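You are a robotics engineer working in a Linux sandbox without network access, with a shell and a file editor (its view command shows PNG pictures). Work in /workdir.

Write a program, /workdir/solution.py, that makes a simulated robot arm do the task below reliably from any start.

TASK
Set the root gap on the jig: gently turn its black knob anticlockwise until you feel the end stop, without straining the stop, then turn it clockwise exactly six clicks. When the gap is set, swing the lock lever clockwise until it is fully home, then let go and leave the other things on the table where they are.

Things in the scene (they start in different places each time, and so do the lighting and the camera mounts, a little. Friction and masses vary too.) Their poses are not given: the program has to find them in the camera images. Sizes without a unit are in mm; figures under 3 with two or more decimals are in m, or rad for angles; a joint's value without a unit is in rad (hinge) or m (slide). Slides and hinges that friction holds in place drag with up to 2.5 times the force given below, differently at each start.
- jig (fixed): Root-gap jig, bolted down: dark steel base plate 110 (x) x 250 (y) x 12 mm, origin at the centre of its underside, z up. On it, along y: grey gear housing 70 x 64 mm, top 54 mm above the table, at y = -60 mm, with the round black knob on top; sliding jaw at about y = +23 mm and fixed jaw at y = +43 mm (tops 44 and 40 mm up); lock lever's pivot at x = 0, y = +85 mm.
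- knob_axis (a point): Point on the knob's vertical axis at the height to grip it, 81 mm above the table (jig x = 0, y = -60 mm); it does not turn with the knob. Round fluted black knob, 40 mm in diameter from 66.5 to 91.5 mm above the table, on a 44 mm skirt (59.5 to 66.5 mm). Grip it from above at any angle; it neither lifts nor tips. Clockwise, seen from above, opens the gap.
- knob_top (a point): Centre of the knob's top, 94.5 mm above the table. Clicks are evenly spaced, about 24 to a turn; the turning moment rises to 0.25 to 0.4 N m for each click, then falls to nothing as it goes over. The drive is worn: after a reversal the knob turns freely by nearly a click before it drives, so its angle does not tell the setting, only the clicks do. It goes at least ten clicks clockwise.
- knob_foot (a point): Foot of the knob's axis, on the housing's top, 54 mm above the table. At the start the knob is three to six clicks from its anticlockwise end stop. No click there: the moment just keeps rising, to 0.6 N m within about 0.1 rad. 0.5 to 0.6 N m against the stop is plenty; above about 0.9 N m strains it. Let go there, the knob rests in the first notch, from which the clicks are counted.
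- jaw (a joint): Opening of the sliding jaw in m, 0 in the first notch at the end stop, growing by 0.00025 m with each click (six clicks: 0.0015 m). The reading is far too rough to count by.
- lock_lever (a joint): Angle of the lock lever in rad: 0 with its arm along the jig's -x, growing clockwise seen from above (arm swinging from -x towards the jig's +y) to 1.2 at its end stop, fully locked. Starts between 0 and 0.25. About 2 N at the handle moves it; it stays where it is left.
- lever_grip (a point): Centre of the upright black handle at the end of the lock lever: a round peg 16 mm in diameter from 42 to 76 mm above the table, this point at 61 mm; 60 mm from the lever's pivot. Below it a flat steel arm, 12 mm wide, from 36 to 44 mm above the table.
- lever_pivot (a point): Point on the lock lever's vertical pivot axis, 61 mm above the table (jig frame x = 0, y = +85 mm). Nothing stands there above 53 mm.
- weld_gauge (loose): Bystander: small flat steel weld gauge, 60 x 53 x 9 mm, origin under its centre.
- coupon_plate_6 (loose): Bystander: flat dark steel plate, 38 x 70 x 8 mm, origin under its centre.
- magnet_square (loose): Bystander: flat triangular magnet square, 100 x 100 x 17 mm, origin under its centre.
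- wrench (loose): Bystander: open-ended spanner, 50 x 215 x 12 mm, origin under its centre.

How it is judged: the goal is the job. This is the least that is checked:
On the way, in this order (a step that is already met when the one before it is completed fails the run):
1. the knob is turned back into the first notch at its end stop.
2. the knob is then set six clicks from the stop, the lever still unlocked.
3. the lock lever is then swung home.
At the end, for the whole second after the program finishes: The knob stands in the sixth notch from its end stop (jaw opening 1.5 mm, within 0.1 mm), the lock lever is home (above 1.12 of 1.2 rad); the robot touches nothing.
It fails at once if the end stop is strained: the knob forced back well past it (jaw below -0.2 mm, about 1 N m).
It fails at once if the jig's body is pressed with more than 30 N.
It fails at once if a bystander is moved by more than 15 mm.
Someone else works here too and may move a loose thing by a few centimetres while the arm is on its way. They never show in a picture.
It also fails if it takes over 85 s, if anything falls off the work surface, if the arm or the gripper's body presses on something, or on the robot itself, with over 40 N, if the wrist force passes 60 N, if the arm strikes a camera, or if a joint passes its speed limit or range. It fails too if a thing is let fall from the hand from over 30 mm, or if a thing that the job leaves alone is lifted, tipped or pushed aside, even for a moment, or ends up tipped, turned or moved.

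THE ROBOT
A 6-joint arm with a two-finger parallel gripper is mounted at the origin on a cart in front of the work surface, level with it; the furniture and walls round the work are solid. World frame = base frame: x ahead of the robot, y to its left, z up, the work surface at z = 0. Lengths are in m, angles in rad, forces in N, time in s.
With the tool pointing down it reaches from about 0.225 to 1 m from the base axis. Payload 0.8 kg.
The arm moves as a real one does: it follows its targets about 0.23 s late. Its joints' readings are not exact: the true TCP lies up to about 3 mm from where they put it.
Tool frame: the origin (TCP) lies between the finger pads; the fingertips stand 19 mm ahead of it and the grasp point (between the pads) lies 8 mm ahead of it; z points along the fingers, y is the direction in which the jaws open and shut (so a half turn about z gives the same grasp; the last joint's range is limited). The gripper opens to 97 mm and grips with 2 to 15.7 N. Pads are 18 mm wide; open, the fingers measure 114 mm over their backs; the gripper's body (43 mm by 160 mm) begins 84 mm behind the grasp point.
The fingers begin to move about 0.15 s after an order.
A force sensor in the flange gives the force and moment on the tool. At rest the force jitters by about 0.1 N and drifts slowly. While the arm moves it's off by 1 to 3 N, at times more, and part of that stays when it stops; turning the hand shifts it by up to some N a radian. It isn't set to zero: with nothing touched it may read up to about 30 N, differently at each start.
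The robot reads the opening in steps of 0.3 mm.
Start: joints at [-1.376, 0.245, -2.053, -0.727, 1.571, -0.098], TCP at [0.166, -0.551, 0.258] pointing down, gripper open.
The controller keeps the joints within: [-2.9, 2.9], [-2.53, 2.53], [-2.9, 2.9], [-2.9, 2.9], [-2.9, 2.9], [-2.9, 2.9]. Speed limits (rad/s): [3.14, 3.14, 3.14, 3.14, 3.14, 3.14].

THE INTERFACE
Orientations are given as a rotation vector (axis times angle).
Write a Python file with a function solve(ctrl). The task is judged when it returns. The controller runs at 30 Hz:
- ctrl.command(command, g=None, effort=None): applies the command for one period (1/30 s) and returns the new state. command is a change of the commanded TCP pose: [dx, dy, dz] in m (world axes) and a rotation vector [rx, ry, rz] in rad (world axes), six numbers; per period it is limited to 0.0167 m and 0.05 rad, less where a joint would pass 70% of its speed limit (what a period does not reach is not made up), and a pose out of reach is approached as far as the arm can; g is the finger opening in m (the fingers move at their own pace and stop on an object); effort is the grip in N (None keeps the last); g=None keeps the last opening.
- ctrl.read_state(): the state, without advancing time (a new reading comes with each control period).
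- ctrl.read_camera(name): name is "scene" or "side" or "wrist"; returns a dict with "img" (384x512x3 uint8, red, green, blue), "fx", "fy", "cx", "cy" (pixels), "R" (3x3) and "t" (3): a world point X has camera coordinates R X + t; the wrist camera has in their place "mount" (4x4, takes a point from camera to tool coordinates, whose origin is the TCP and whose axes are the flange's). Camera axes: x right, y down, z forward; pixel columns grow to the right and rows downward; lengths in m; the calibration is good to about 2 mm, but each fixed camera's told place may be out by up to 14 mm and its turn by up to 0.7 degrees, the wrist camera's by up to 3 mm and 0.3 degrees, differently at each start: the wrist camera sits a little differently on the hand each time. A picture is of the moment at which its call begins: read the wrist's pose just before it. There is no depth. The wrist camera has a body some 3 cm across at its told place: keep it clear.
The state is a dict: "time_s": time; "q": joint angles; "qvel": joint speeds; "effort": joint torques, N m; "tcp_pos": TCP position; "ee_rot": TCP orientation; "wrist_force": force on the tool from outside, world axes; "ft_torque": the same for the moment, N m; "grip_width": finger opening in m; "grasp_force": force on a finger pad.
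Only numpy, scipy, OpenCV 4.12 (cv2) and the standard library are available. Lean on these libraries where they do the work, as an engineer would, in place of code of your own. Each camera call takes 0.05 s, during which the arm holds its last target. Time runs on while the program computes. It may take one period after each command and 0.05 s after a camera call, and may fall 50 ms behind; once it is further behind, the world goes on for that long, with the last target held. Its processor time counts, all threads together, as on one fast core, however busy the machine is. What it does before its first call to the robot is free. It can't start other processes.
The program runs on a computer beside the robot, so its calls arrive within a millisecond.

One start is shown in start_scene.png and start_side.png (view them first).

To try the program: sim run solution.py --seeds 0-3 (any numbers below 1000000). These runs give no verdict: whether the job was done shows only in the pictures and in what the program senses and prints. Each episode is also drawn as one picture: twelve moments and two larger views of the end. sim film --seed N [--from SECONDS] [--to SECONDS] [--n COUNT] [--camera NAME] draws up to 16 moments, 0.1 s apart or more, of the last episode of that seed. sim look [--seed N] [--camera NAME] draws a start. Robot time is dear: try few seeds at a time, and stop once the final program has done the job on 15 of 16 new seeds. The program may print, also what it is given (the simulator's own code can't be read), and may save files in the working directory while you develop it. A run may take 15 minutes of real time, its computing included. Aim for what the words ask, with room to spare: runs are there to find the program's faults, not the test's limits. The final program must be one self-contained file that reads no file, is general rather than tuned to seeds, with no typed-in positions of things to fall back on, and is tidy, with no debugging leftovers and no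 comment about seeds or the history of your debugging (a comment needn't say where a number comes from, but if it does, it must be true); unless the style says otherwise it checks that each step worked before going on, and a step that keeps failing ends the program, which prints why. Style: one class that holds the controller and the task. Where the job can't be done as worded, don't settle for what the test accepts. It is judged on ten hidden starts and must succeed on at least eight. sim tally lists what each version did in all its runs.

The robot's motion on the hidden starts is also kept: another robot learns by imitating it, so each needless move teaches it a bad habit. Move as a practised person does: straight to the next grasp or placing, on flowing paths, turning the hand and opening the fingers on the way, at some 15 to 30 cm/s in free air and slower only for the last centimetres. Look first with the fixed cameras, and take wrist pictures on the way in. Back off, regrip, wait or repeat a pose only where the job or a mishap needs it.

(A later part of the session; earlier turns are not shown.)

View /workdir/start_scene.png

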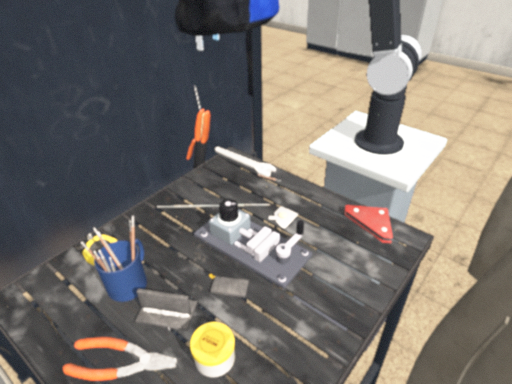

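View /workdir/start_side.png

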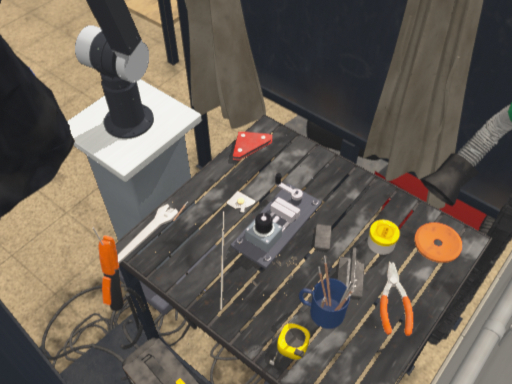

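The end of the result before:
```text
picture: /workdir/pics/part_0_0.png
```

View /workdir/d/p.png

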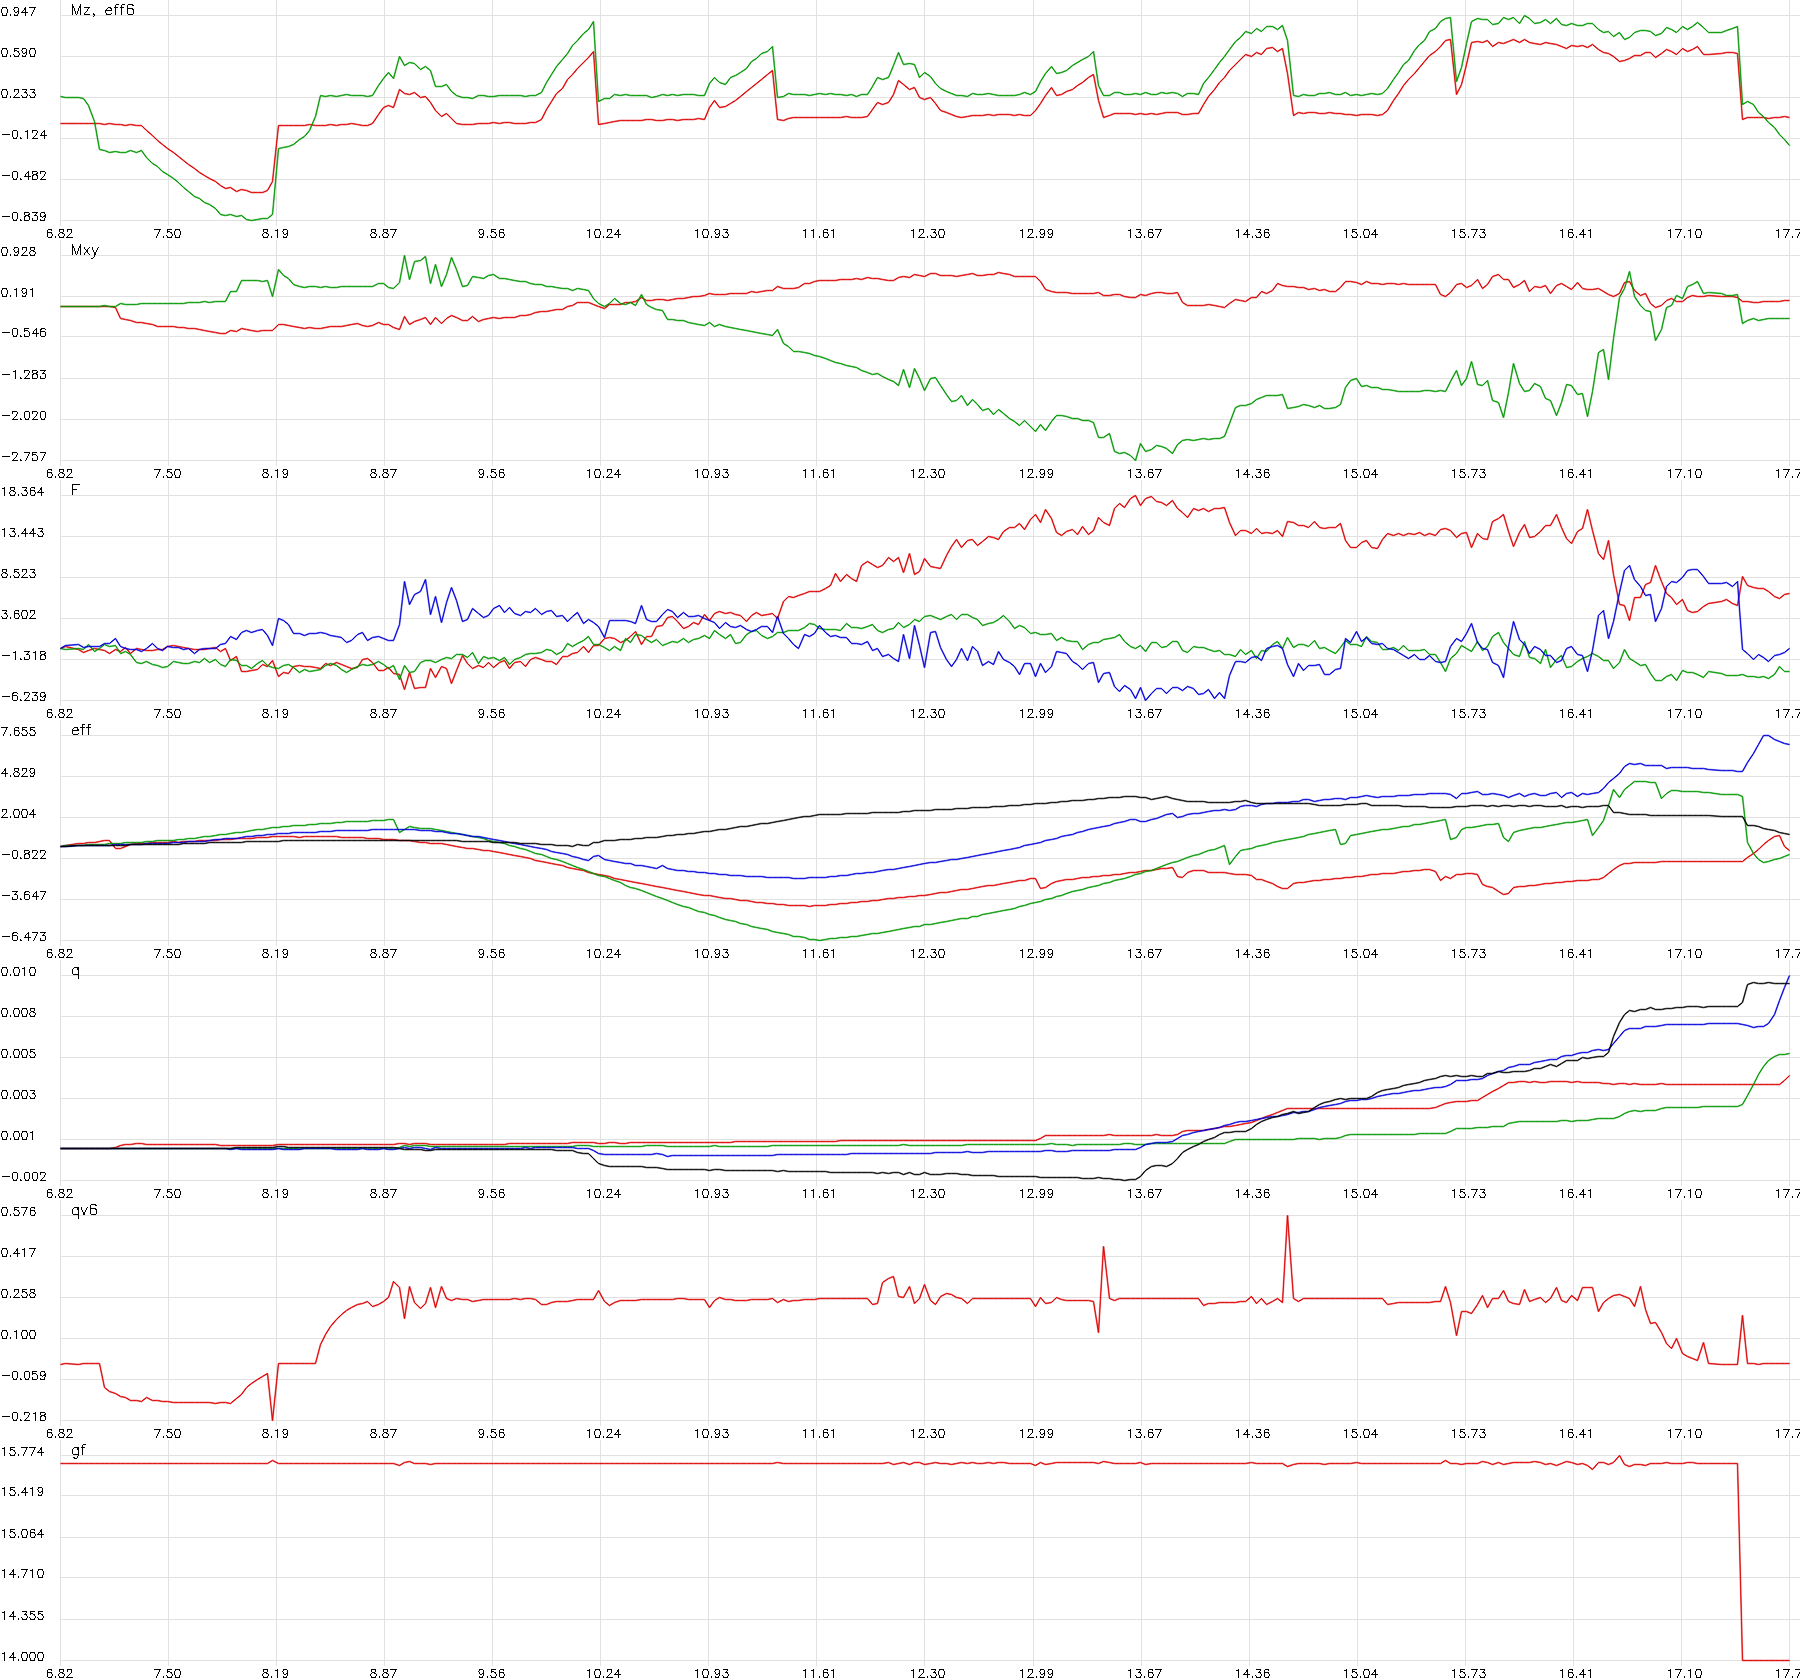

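```bash
cd /workdir; sim film --seed 0 --from 13.5 --to 18 --n 16 --camera wrist; cat > v.py <<'E'
from u import *
log,pics=pickle.load(open(f'd/0cce21f3.pkl','rb'))
cv2.imwrite('d/v.png',np.hstack([cv2.resize(c['img'][140:384,130:410],None,fx=2.4,fy=2.4,interpolation=cv2.INTER_CUBIC) for n,s,c in pics[-3:]])[...,::-1])
E
python3 v.py; ls -t pics | head -3
```

View /workdir/d/v.png

```text
picture: /workdir/pics/part_1_0.png
part_1_0.png
part_0_0.png
film_6_0.png
```

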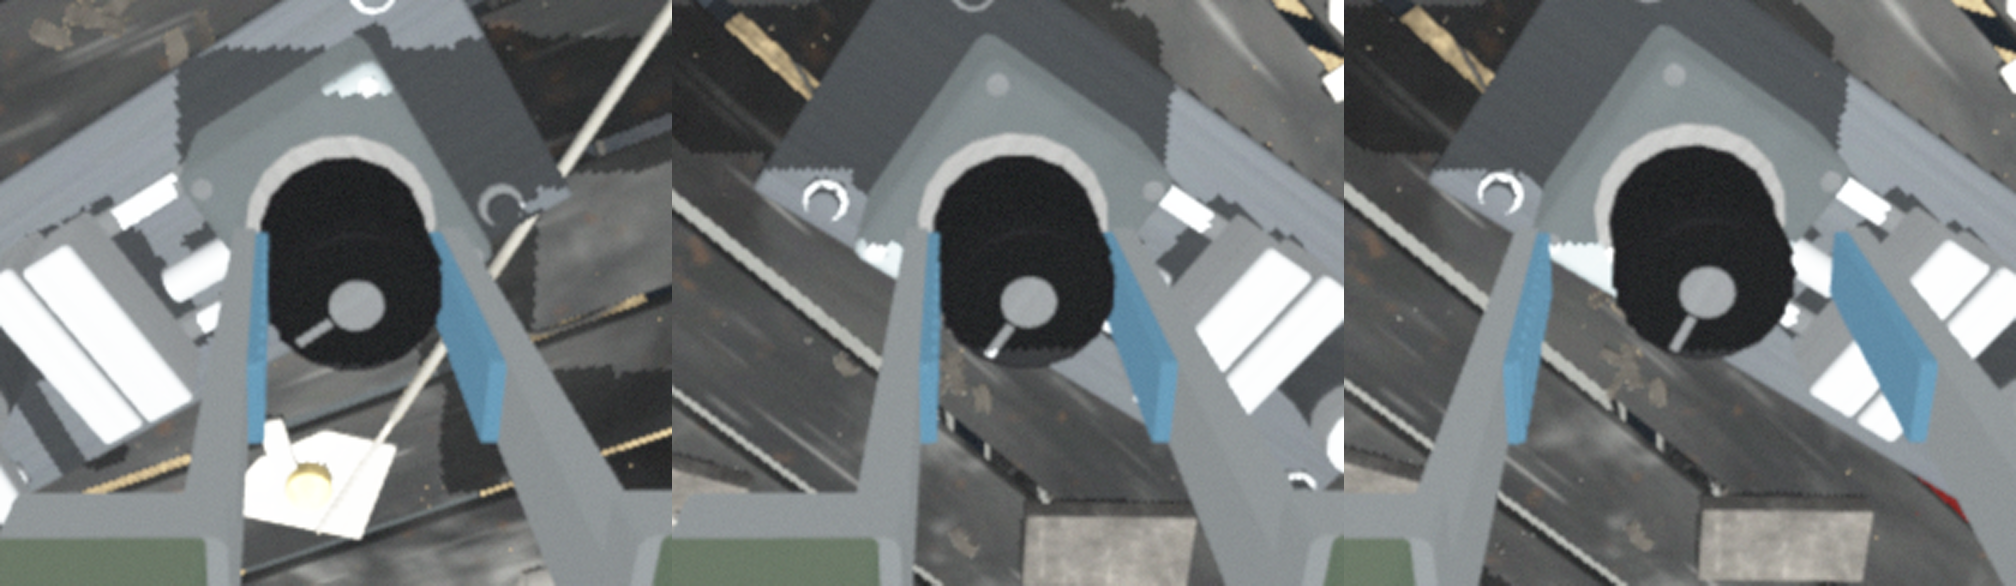

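```bash
cd /workdir; python3 - <<'E'
s=open('exp.py').read()
i=s.index("        while self.target[3]<gy+2.2");j=s.index("        for i in range(25):self.step")
s=s[:i]+'''        for rate,span in [(.5,.65),(-.5,1.4),(1.,1.4),(-1.,1.4),(.1,1.4),(-.35,1.4),(.7,1.4),(-.2,1.4)]:
            for i in range(int(span/abs(rate)*30)): feel(rate)
            for i in range(15):feel(0)
            self.view('wrist')
'''+s[j:]
s=s.replace('f*.00015','f*0').replace("range(45)","range(20)")
open('exp2.py','w').write(s)
E
cat vis.py exp2.py wrap.py > dev.py; sim run dev.py --seeds 0; cat > v.py <<'E'
from u import *
import sys
log,pics=pickle.load(open(f'd/{sys.argv[1]}.pkl','rb'))
g=lambda k:np.array([l[k] for l in log])
t=g('time_s');yaw=np.array([np.arctan2(*Ro.from_rotvec(r).as_matrix()[[1,0],0]) for r in g('ee_rot')])
ts=[s['time_s'] for n,s,c in pics[5:]];i=np.argmax(t>ts[0])
S=[]
for a,b in zip(ts,ts[1:-1]):
    m=(t>a)&(t<b);S.append(('%.1f-%.1f'%(a,b),yaw[m],np.c_[g('ft_torque')[m,2]-g('ft_torque')[i,2],(g('wrist_force')[m]-g('wrist_force')[i])[:,[2]]/30]))
cv2.imwrite('d/p.png',plot(S,1600,220))
E
python3 v.py 0cce21f3
```

View /workdir/d/p.png

```text
seed 0: ran (46.48 s, 0.1 s of it while the program computed)
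  peaks (forces smoothed over 0.04 s; joint_speed as a share of its limit): {'wrist_N': 8.38, 'joint_speed': 0.45}
  printed:
    (0.7778739929199219, array([ 0.579, -0.091]), np.float64(0.19634954084936584)) [(0.8591420650482178, array([ 0.579, -0.094]), np.float64(0.14634954084936586)), (0.872185468673706, array([ 0.585, -0.082]), np.float64(0.14634954084936586))]
    [ 0.43241403 -0.17744051  0.23568907] (0.8953648805618286, array([ 0.60449966, -0.1463586 ]), 0) [0.01375 0.001  ]
    [ 0.54450866 -0.15512186  0.20712392] (0.8533437252044678, array([ 0.60324966, -0.1473586 ]), 0) [0.0125 0.    ]
    [ 0.58910405 -0.14933891  0.17019648] (0.8679741621017456, array([ 0.60324966, -0.1476086 ]), 0) [ 0.0125  -0.00025]
    [ 4.74460781  4.94832852 -5.02714207  2.73162109]
    log 0cce21f3
seed 0 drawn, picture: /workdir/pics/film_7_0.png
1 run
```

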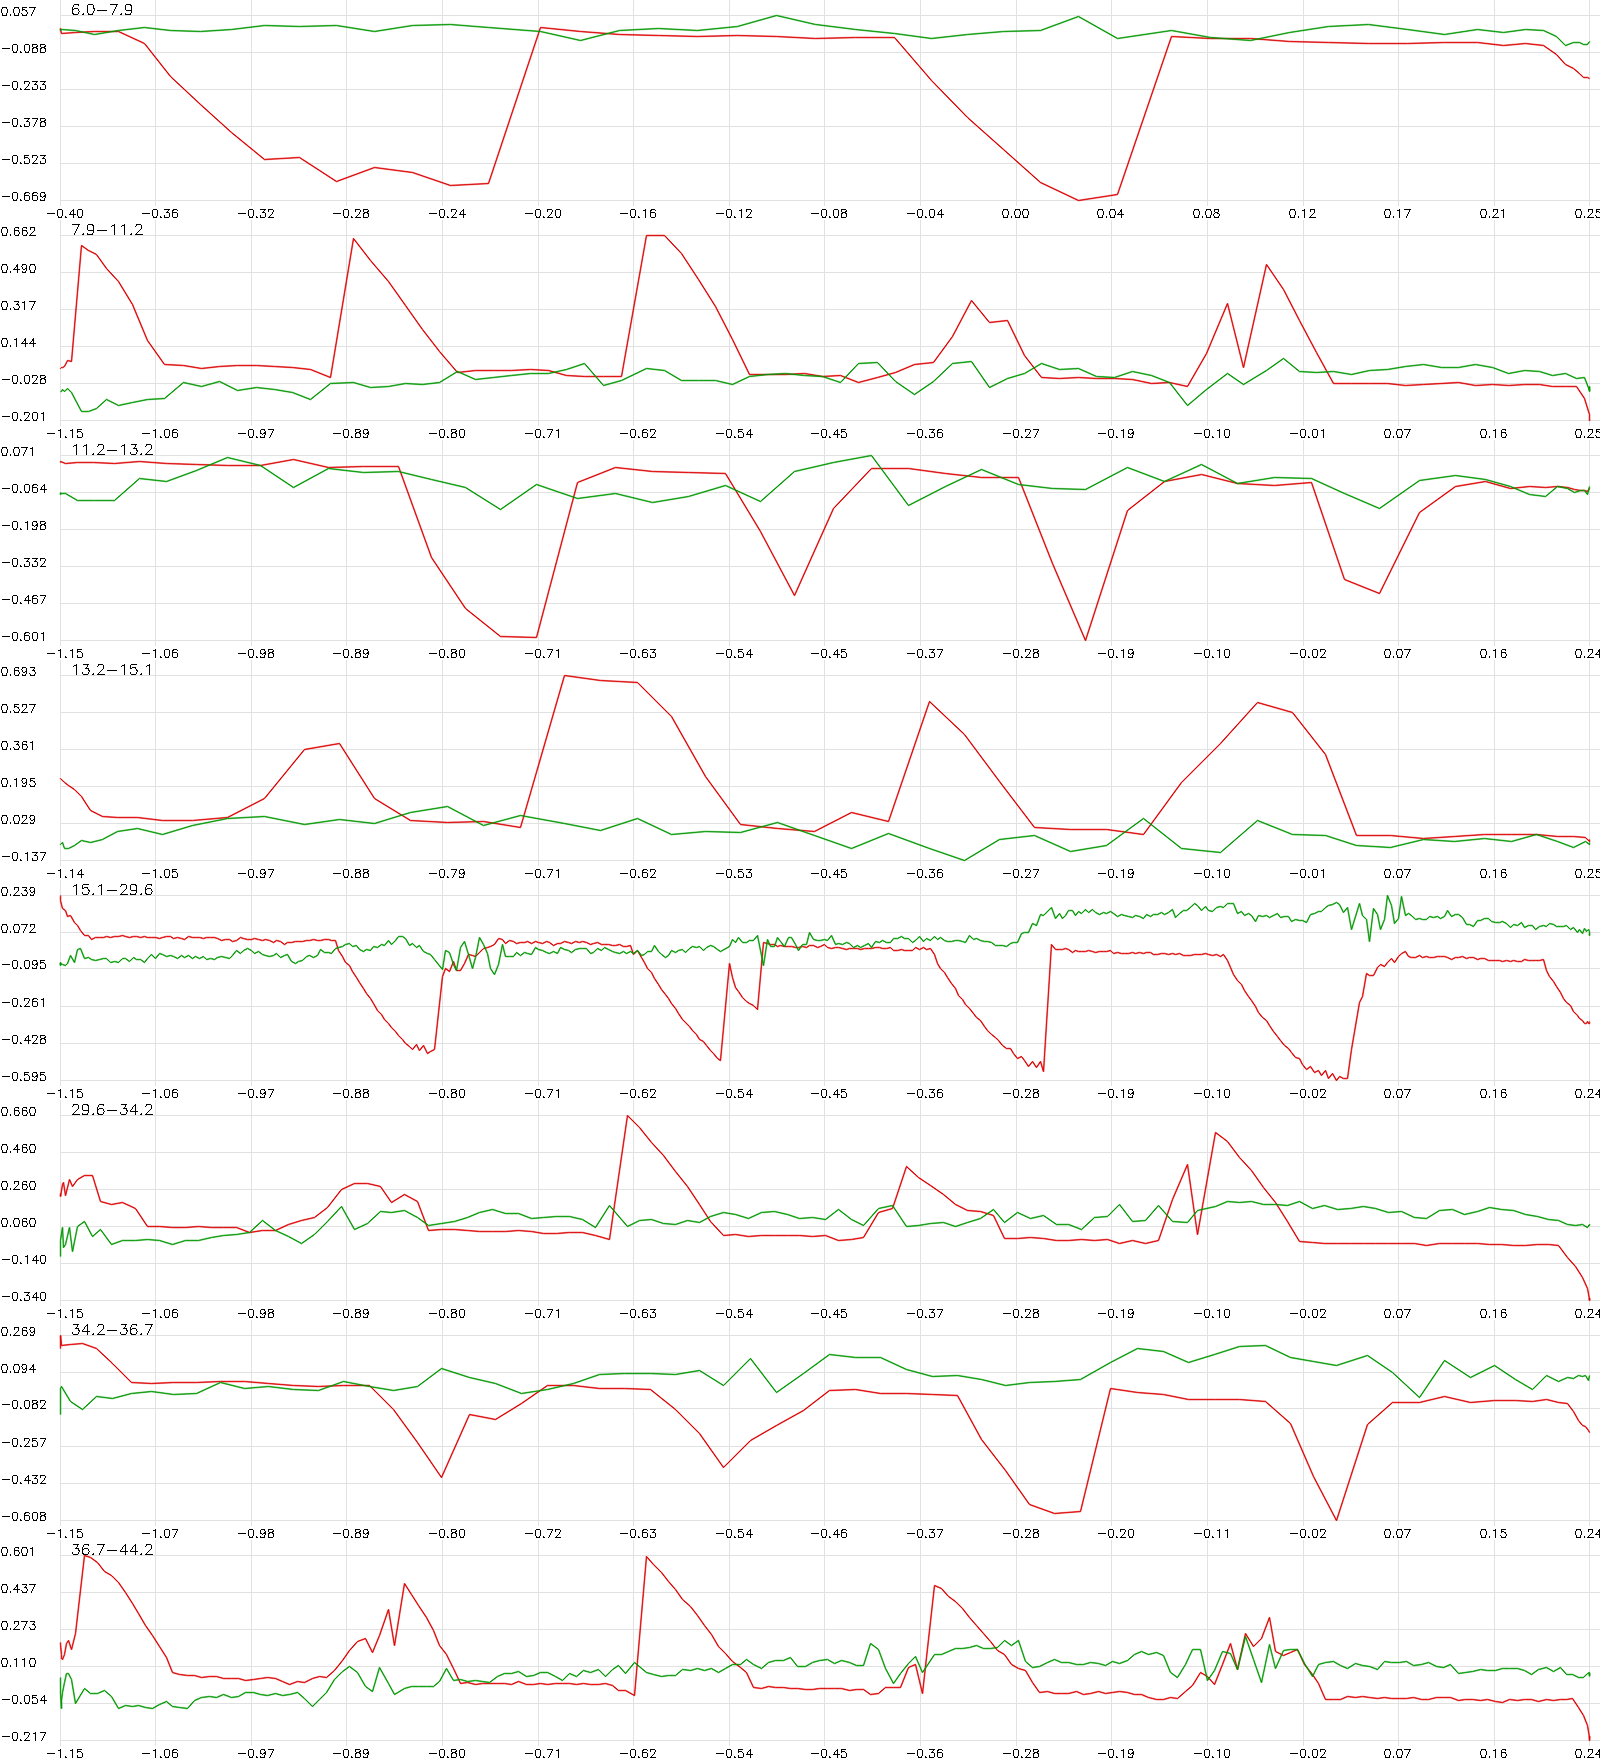

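```bash
cd /workdir; python3 - <<'E'
s=open('exp2.py').read()
i=s.index("        for rate,span in");j=s.index("        for i in range(25):self.step")
s=s[:i]+'''        for rate,span,e,dy,dz in [(.35,.65,12,0,0),(-.35,1.4,12,0,0),(.35,1.4,9,0,0),(-.35,1.4,9,0,0),(.35,1.4,15.7,.9,0),(-.35,1.4,15.7,.9,0),(.35,1.4,15.7,0,1),(-.35,1.4,15.7,0,1),(.3,2.8,13,0,0)]:
            run=0
            for i in range(int(span/abs(rate)*30)):
                m=feel(rate+dy*(1,1,-1,-1)[i%4],0,e+dz*(0,0,0,-4,-4,-4)[i%6])
                run=run+1 if abs(m)>.3 else 0
                if run>25:break
            for i in range(15):feel(0,0,e)
            self.view('wrist')
'''+s[j:]
open('exp3.py','w').write(s)
E
cat vis.py exp3.py wrap.py > dev.py; sim run dev.py --seeds 0|tail -3; sed -i 's/1600,220/1600,200/' v.py; python3 v.py 0cce21f3
```

View /workdir/d/p.png

```text
    log 0cce21f3
seed 0 drawn, picture: /workdir/pics/film_8_0.png
1 run
```

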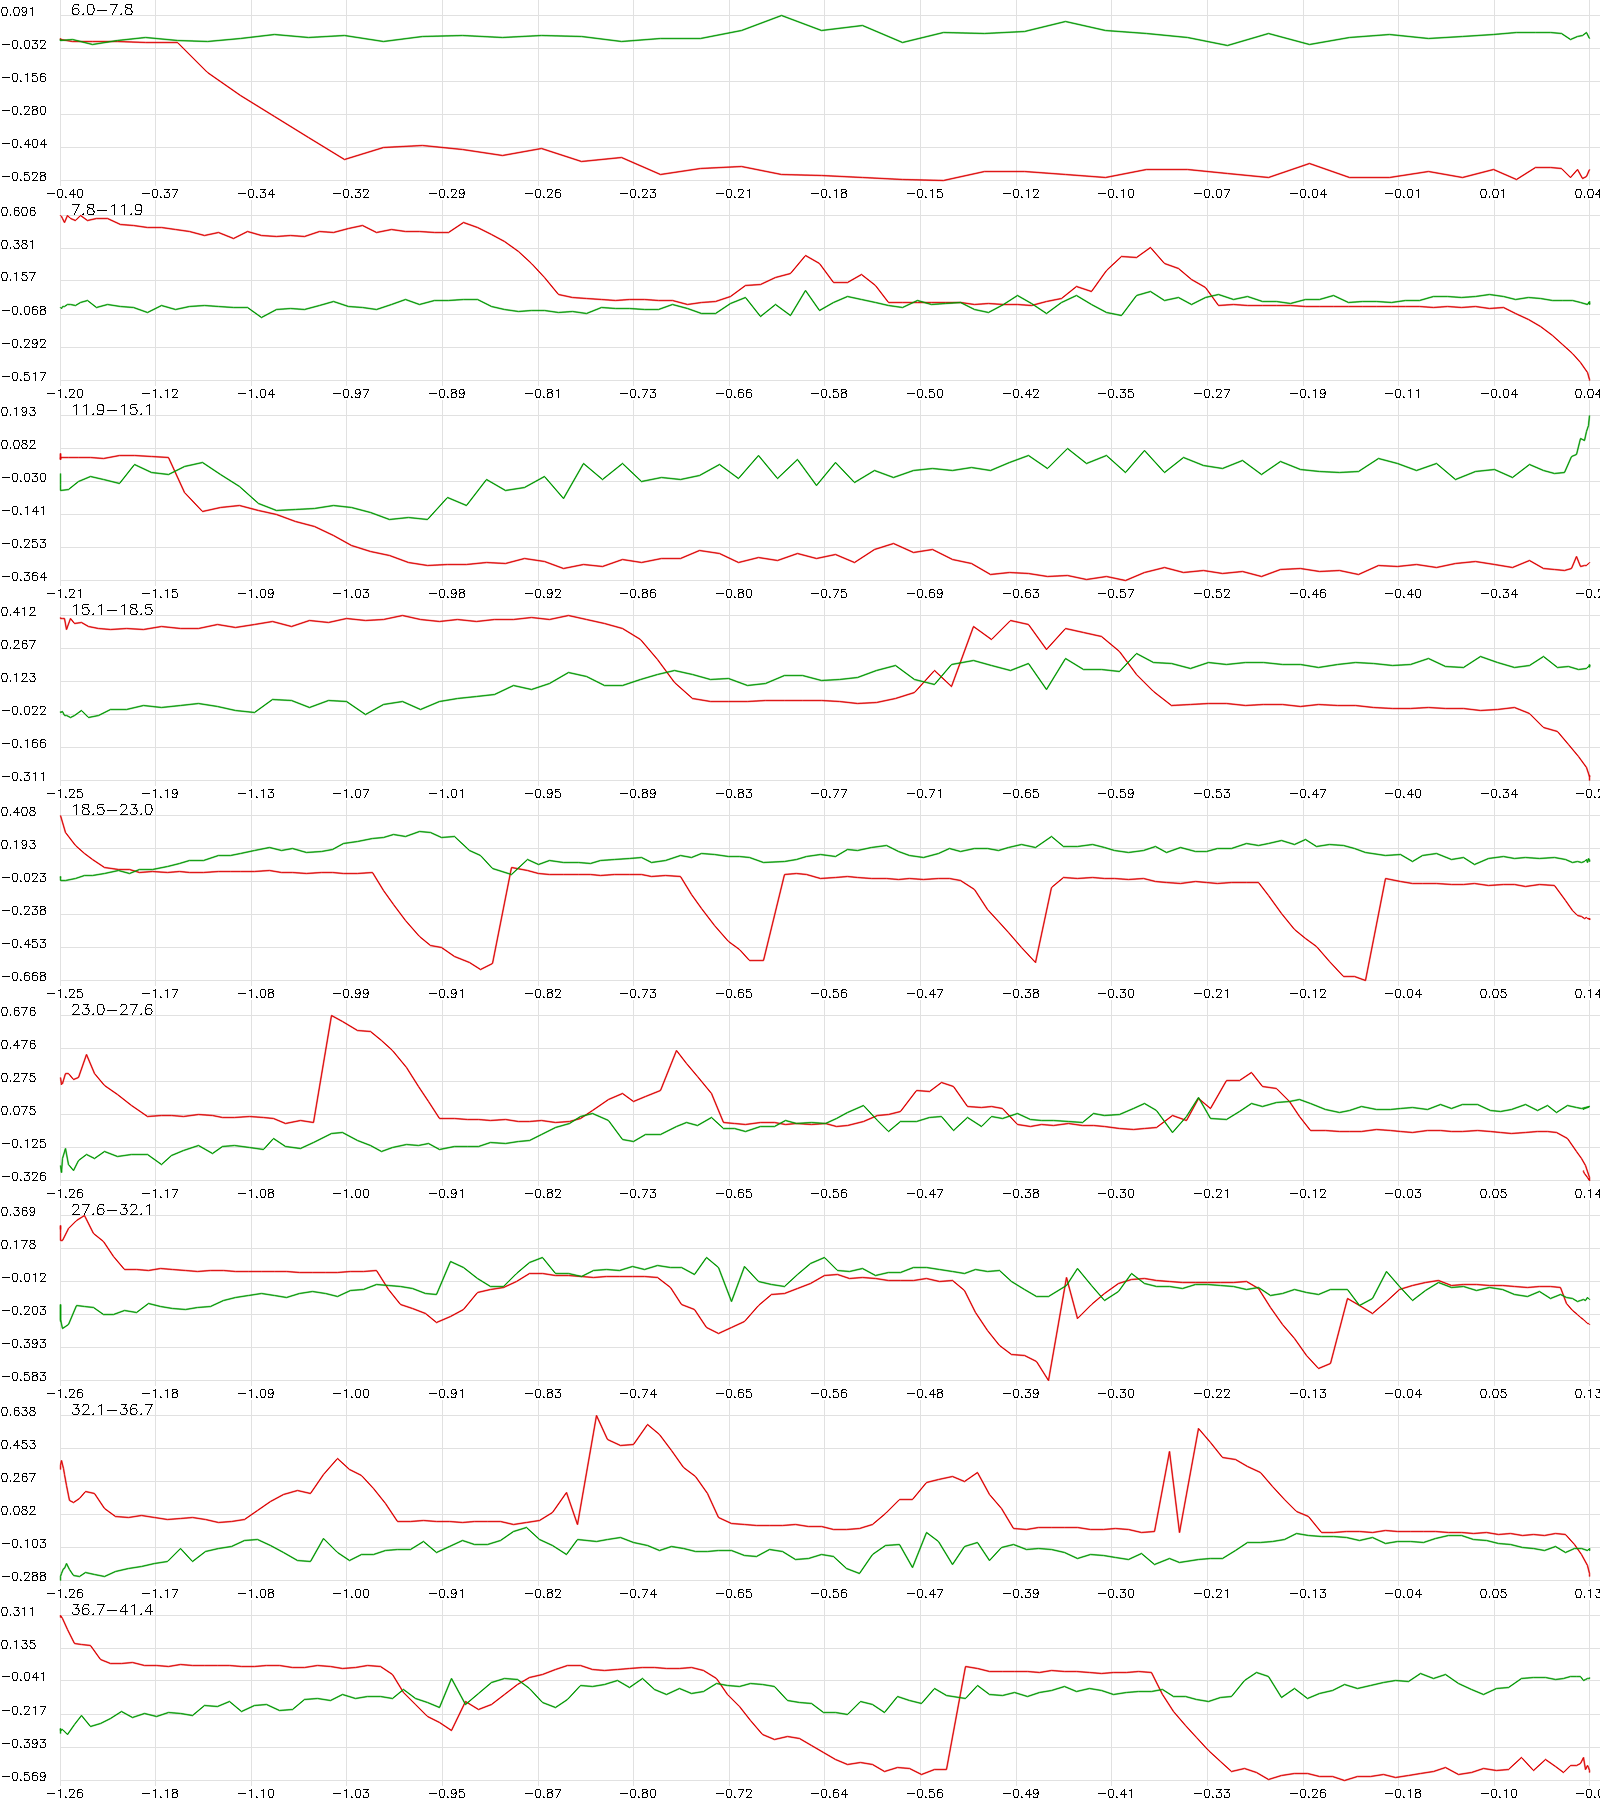

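```bash
cd /workdir; python3 - <<'E'
s=open('exp2.py').read()
i=s.index("        for rate,span in");j=s.index("        for i in range(25):self.step")
s=s[:i]+'''        for rate,span in [(.2,2.4),(-.3,1.8),(.3,2.3)]:
            run=0
            for i in range(int(span/abs(rate)*30)):
                m=feel(rate)
                run=run+1 if abs(m)>.3 else 0
                if run*abs(rate)/30>.17 or (rate>0 and m<-.8):break
            for i in range(10):feel(0)
            self.view('wrist')
'''+s[j:]
open('exp3.py','w').write(s)
E
cat vis.py exp3.py wrap.py > dev.py; sim run dev.py --seeds 1-3 | tee out.txt; k=0; for n in $(grep ' log ' out.txt | awk '{print $2}'); do python3 v.py $n; cp d/p.png d/p$k.png; k=$((k+1)); done; python3 -c "
import cv2,numpy as np
cv2.imwrite('d/p.png',np.vstack([cv2.imread(f'd/p{k}.png') for k in range(3)]))"
```

View /workdir/d/p.png

```text
seed 1: ran (27.96 s, 0.09 s of it while the program computed)
  peaks (forces smoothed over 0.04 s; joint_speed as a share of its limit): {'wrist_N': 22.55, 'joint_speed': 0.28}
  printed:
    (0.780404806137085, array([0.586, 0.   ]), np.float64(0.39269908169872814)) [(0.8356189727783203, array([ 0.586, -0.003]), np.float64(0.34269908169872815)), (0.8812341690063477, array([ 0.574, -0.012]), np.float64(0.34269908169872815))]
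    [ 0.43800513 -0.13081969  0.23566023] (0.9054245352745056, array([ 0.59491183, -0.06051107]), 0) [-0.00525  0.0035 ]
    [ 0.53755915 -0.08358372  0.20692266] (0.8944959044456482, array([ 0.59391183, -0.06126107]), 0) [-0.00625  0.00275]
    [ 0.57968792 -0.0670928   0.17012481] (0.898802638053894, array([ 0.59341183, -0.06151107]), 0) [-0.00675  0.0025 ]
    [-0.79069385 -7.39659615  3.70123245  1.23458259]
    log ab81445c
seed 2: ran (29.72 s, 0.09 s of it while the program computed)
  peaks (forces smoothed over 0.04 s; joint_speed as a share of its limit): {'wrist_N': 18.07, 'joint_speed': 0.25}
  printed:
    (0.7484970688819885, array([ 0.558, -0.091]), np.float64(-0.39269908169872103)) [(0.7832105159759521, array([ 0.558, -0.085]), np.float64(-0.34269908169872104)), (0.781353771686554, array([ 0.567, -0.097]), np.float64(-0.34269908169872104))]
    [ 0.40498105 -0.17708292  0.23531663] (0.8752812147140503, array([ 0.53258817, -0.16201107]), 0) [-0.00975 -0.0145 ]
    [ 0.48526574 -0.16667946  0.2066118 ] (0.867260754108429, array([ 0.53183817, -0.16251107]), 0) [-0.0105 -0.015 ]
    [ 0.52015859 -0.16421807  0.16996105] (0.6918679475784302, array([ 0.53183817, -0.16276107]), 0) [-0.0105  -0.01525]
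    [-1.12929928 -2.82708027  0.98035298  0.27192156]
    log 2c144b84
seed 3: ran (27.83 s, 0.1 s of it while the program computed)
  peaks (forces smoothed over 0.04 s; joint_speed as a share of its limit): {'wrist_N': 9.45, 'joint_speed': 0.23}
  printed:
    (0.7793922424316406, array([ 0.544, -0.112]), np.float64(3.552713678800501e-15)) [(0.8232777118682861, array([ 0.544, -0.112]), np.float64(0.05000000000000354)), (0.8228914737701416, array([ 0.55 , -0.118]), np.float64(0.05000000000000354))]
    [ 0.40923806 -0.19252168  0.23543544] (0.8742215037345886, array([ 0.54374875, -0.17442502]), 0) [-0.00625  0.0005 ]
    [ 0.494414   -0.17790821  0.2067198 ] (0.7583143711090088, array([ 0.54274875, -0.17492502]), 0) [-0.00725  0.     ]
    [ 0.53074369 -0.17570199  0.16997872] (0.8816804885864258, array([ 0.54249875, -0.17492502]), 0) [-0.0075  0.    ]
    [ 4.66259617 -0.53852768 -0.58828996  0.67014491]
    log 90a817bb
seed 1 drawn, picture: /workdir/pics/film_11_1.png
seed 2 drawn, picture: /workdir/pics/film_11_2.png
seed 3 drawn, picture: /workdir/pics/film_11_3.png
3 run
```

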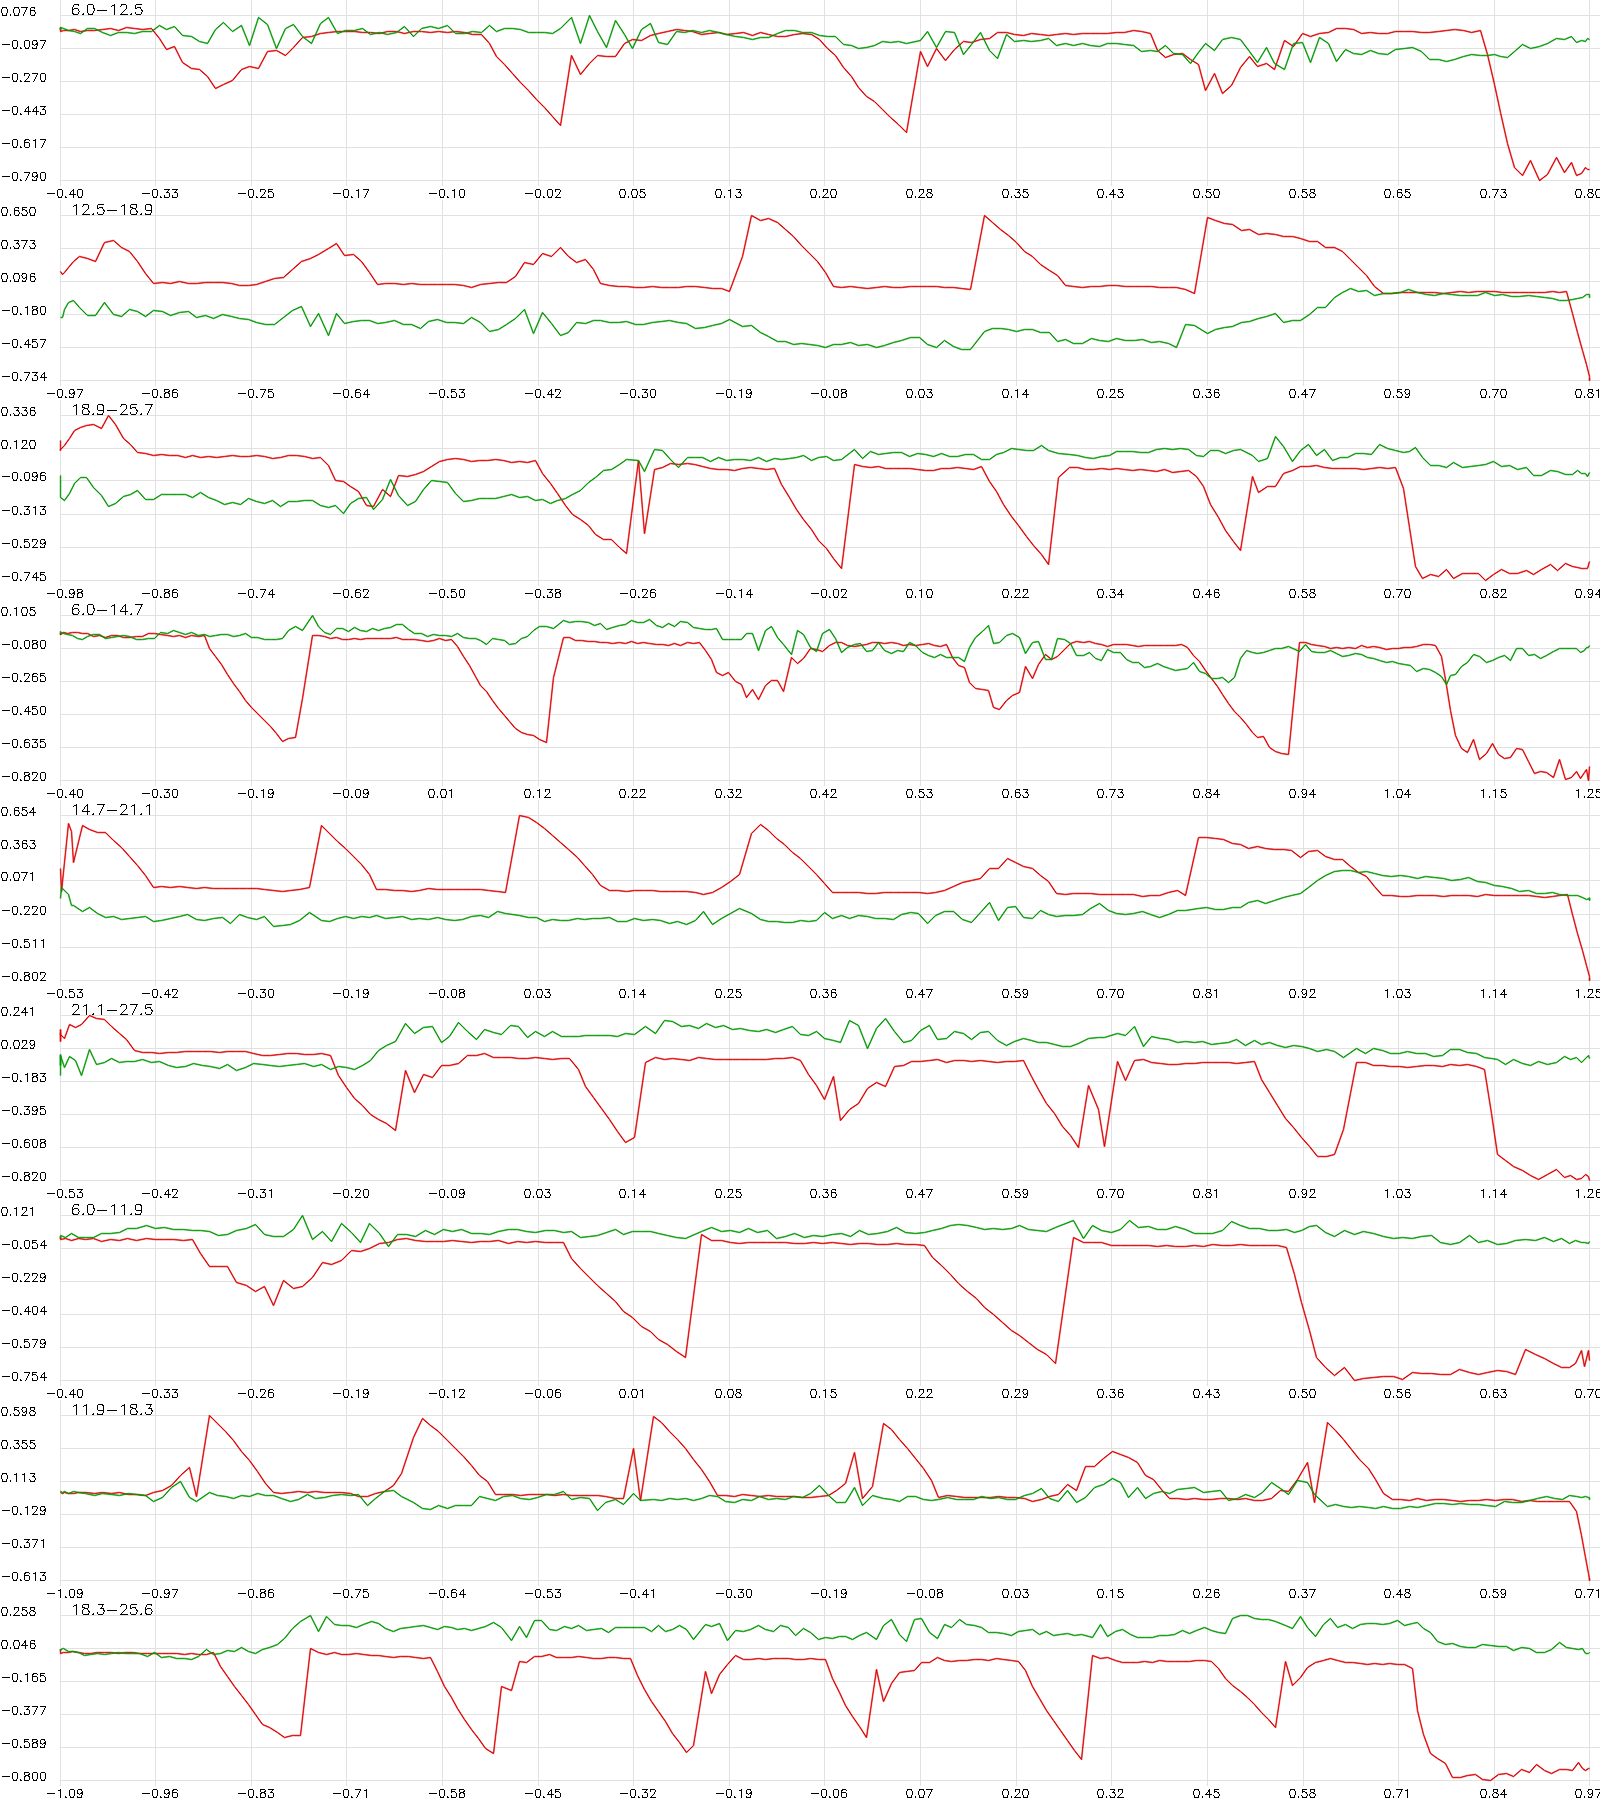

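```bash
cd /workdir; cat > v2.py <<'E'
from u import *
rows=[]
for n in ['0cce21f3','ab81445c','2c144b84','90a817bb']:
    log,pics=pickle.load(open(f'd/{n}.pkl','rb'))
    _,s,c=pics[2];im=cv2.resize(c['img'][220:340,160:400],None,fx=5,fy=5,interpolation=cv2.INTER_CUBIC)
    M=np.linalg.inv(c['mount']);w=s['grip_width']/2
    for sg in(-1,1):
      for x in(-.009,.009):
        for z in(.019,-.019):
            p=M@[x,sg*w,z,1];u=c['fx']*p[0]/p[2]+c['cx'];v=c['fy']*p[1]/p[2]+c['cy']
            cv2.circle(im,(int((u-160+.5)*5),int((v-220+.5)*5)),3,(255,0,0),-1)
    rows.append(im);print(s['grip_width'],c['mount'][:3,3],c['img'][270,196],c['img'][270,350])
cv2.imwrite('d/v.png',np.vstack([np.hstack(rows[:2]),np.hstack(rows[2:])])[...,::-1])
g=lambda k:np.array([l[k] for l in log])
t=g('time_s');yaw=np.array([np.arctan2(*Ro.from_rotvec(r).as_matrix()[[1,0],0]) for r in g('ee_rot')]);cy=g('cmd')[:,5]+yaw[0]
m=(t>5.2)&(t<6.6);print(np.c_[t,cy,yaw,g('grip_width'),g('grasp_force')][m])
m=(t>10.6)&(t<11.1);print(np.c_[t,cy,yaw,g('ft_torque')[:,2]][m])
E
python3 v2.py
```

View /workdir/d/v.png

```text
0.06993600000000001 [ 0.0832 -0.0159 -0.1336] [114 118 122] [ 74 108 128]
0.06993600000000001 [ 0.0832 -0.0159 -0.1336] [ 88 125 139] [ 76  98 109]
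0.06993600000000001 [ 0.0832 -0.0159 -0.1336] [87 90 91] [51 74 85]
0.06993600000000001 [ 0.0832 -0.0159 -0.1336] [103 107 103] [ 65  96 110]
[[ 5.2167 -0.4    -0.4     0.0699  0.    ]
 [ 5.25   -0.4    -0.4     0.0699  0.    ]
 [ 5.2833 -0.4    -0.4     0.0699  0.    ]
 [ 5.3167 -0.4    -0.4     0.0699  0.    ]
 [ 5.35   -0.4    -0.4     0.0699  0.    ]
 [ 5.3833 -0.4    -0.4     0.0699  0.    ]
 [ 5.4167 -0.4    -0.4     0.0699  0.    ]
 [ 5.45   -0.4    -0.4     0.0699  0.    ]
 [ 5.4833 -0.4    -0.4     0.0699  0.    ]
 [ 5.5167 -0.4    -0.4     0.0694  0.    ]
 [ 5.55   -0.4    -0.4     0.0668  0.    ]
 [ 5.5833 -0.4    -0.4     0.0629  0.    ]
 [ 5.6167 -0.4    -0.4     0.0587  0.    ]
 [ 5.65   -0.4    -0.4     0.0539  0.    ]
 [ 5.6833 -0.4    -0.4     0.0491  0.    ]
 [ 5.7167 -0.4    -0.4     0.0443  0.    ]
 [ 5.75   -0.4    -0.4001  0.0395 12.0353]
 [ 5.7833 -0.4    -0.4     0.0395 15.7003]
 [ 5.8167 -0.4    -0.4     0.0395 15.6993]
 [ 5.85   -0.4    -0.4001  0.0395 15.7   ]
 [ 5.8833 -0.4    -0.4001  0.0395 15.7009]
 [ 5.9167 -0.4    -0.4001  0.0395 15.6998]
 [ 5.95   -0.4    -0.4001  0.0395 15.6998]
 [ 5.9833 -0.4    -0.4001  0.0395 15.7008]
 [ 6.0167 -0.4    -0.4001  0.0395 15.6999]
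 [ 6.1    -0.3933 -0.4001  0.0395 15.6997]
 [ 6.1333 -0.3867 -0.4001  0.0395 15.7009]
 [ 6.1667 -0.38   -0.4001  0.0395 15.7004]
 [ 6.2    -0.3733 -0.4001  0.0395 15.6999]
 [ 6.2333 -0.3667 -0.3995  0.0395 15.7011]
 [ 6.2667 -0.36   -0.396   0.0395 15.7007]
 [ 6.3    -0.3533 -0.3918  0.0395 15.7004]
 [ 6.3333 -0.3467 -0.387   0.0395 15.7008]
 [ 6.3667 -0.34   -0.3817  0.0395 15.7008]
 [ 6.4    -0.3333 -0.376   0.0395 15.7004]
 [ 6.4333 -0.3267 -0.3701  0.0395 15.7006]
 [ 6.4667 -0.32   -0.3639  0.0395 15.7008]
 [ 6.5    -0.3133 -0.3576  0.0395 15.7002]
 [ 6.5333 -0.3067 -0.3511  0.0395 15.7005]
 [ 6.5667 -0.3    -0.3446  0.0395 15.7007]]
[[10.6333  0.5133  0.4703 -0.0148]
 [10.6667  0.52    0.477  -0.0146]
 [10.7     0.5267  0.4837 -0.0257]
 [10.7333  0.5333  0.4892 -0.1693]
 [10.7667  0.54    0.4944 -0.3161]
 [10.8     0.5467  0.4997 -0.4646]
 [10.8333  0.5533  0.5049 -0.6092]
 [10.8667  0.56    0.5112 -0.6624]
 [10.9     0.5667  0.5181 -0.7031]
 [10.9333  0.5733  0.5252 -0.6606]
 [10.9667  0.58    0.5321 -0.7261]
 [11.      0.5867  0.5392 -0.7169]
 [11.0333  0.5933  0.5464 -0.7111]
 [11.0667  0.6     0.5534 -0.7085]]
```

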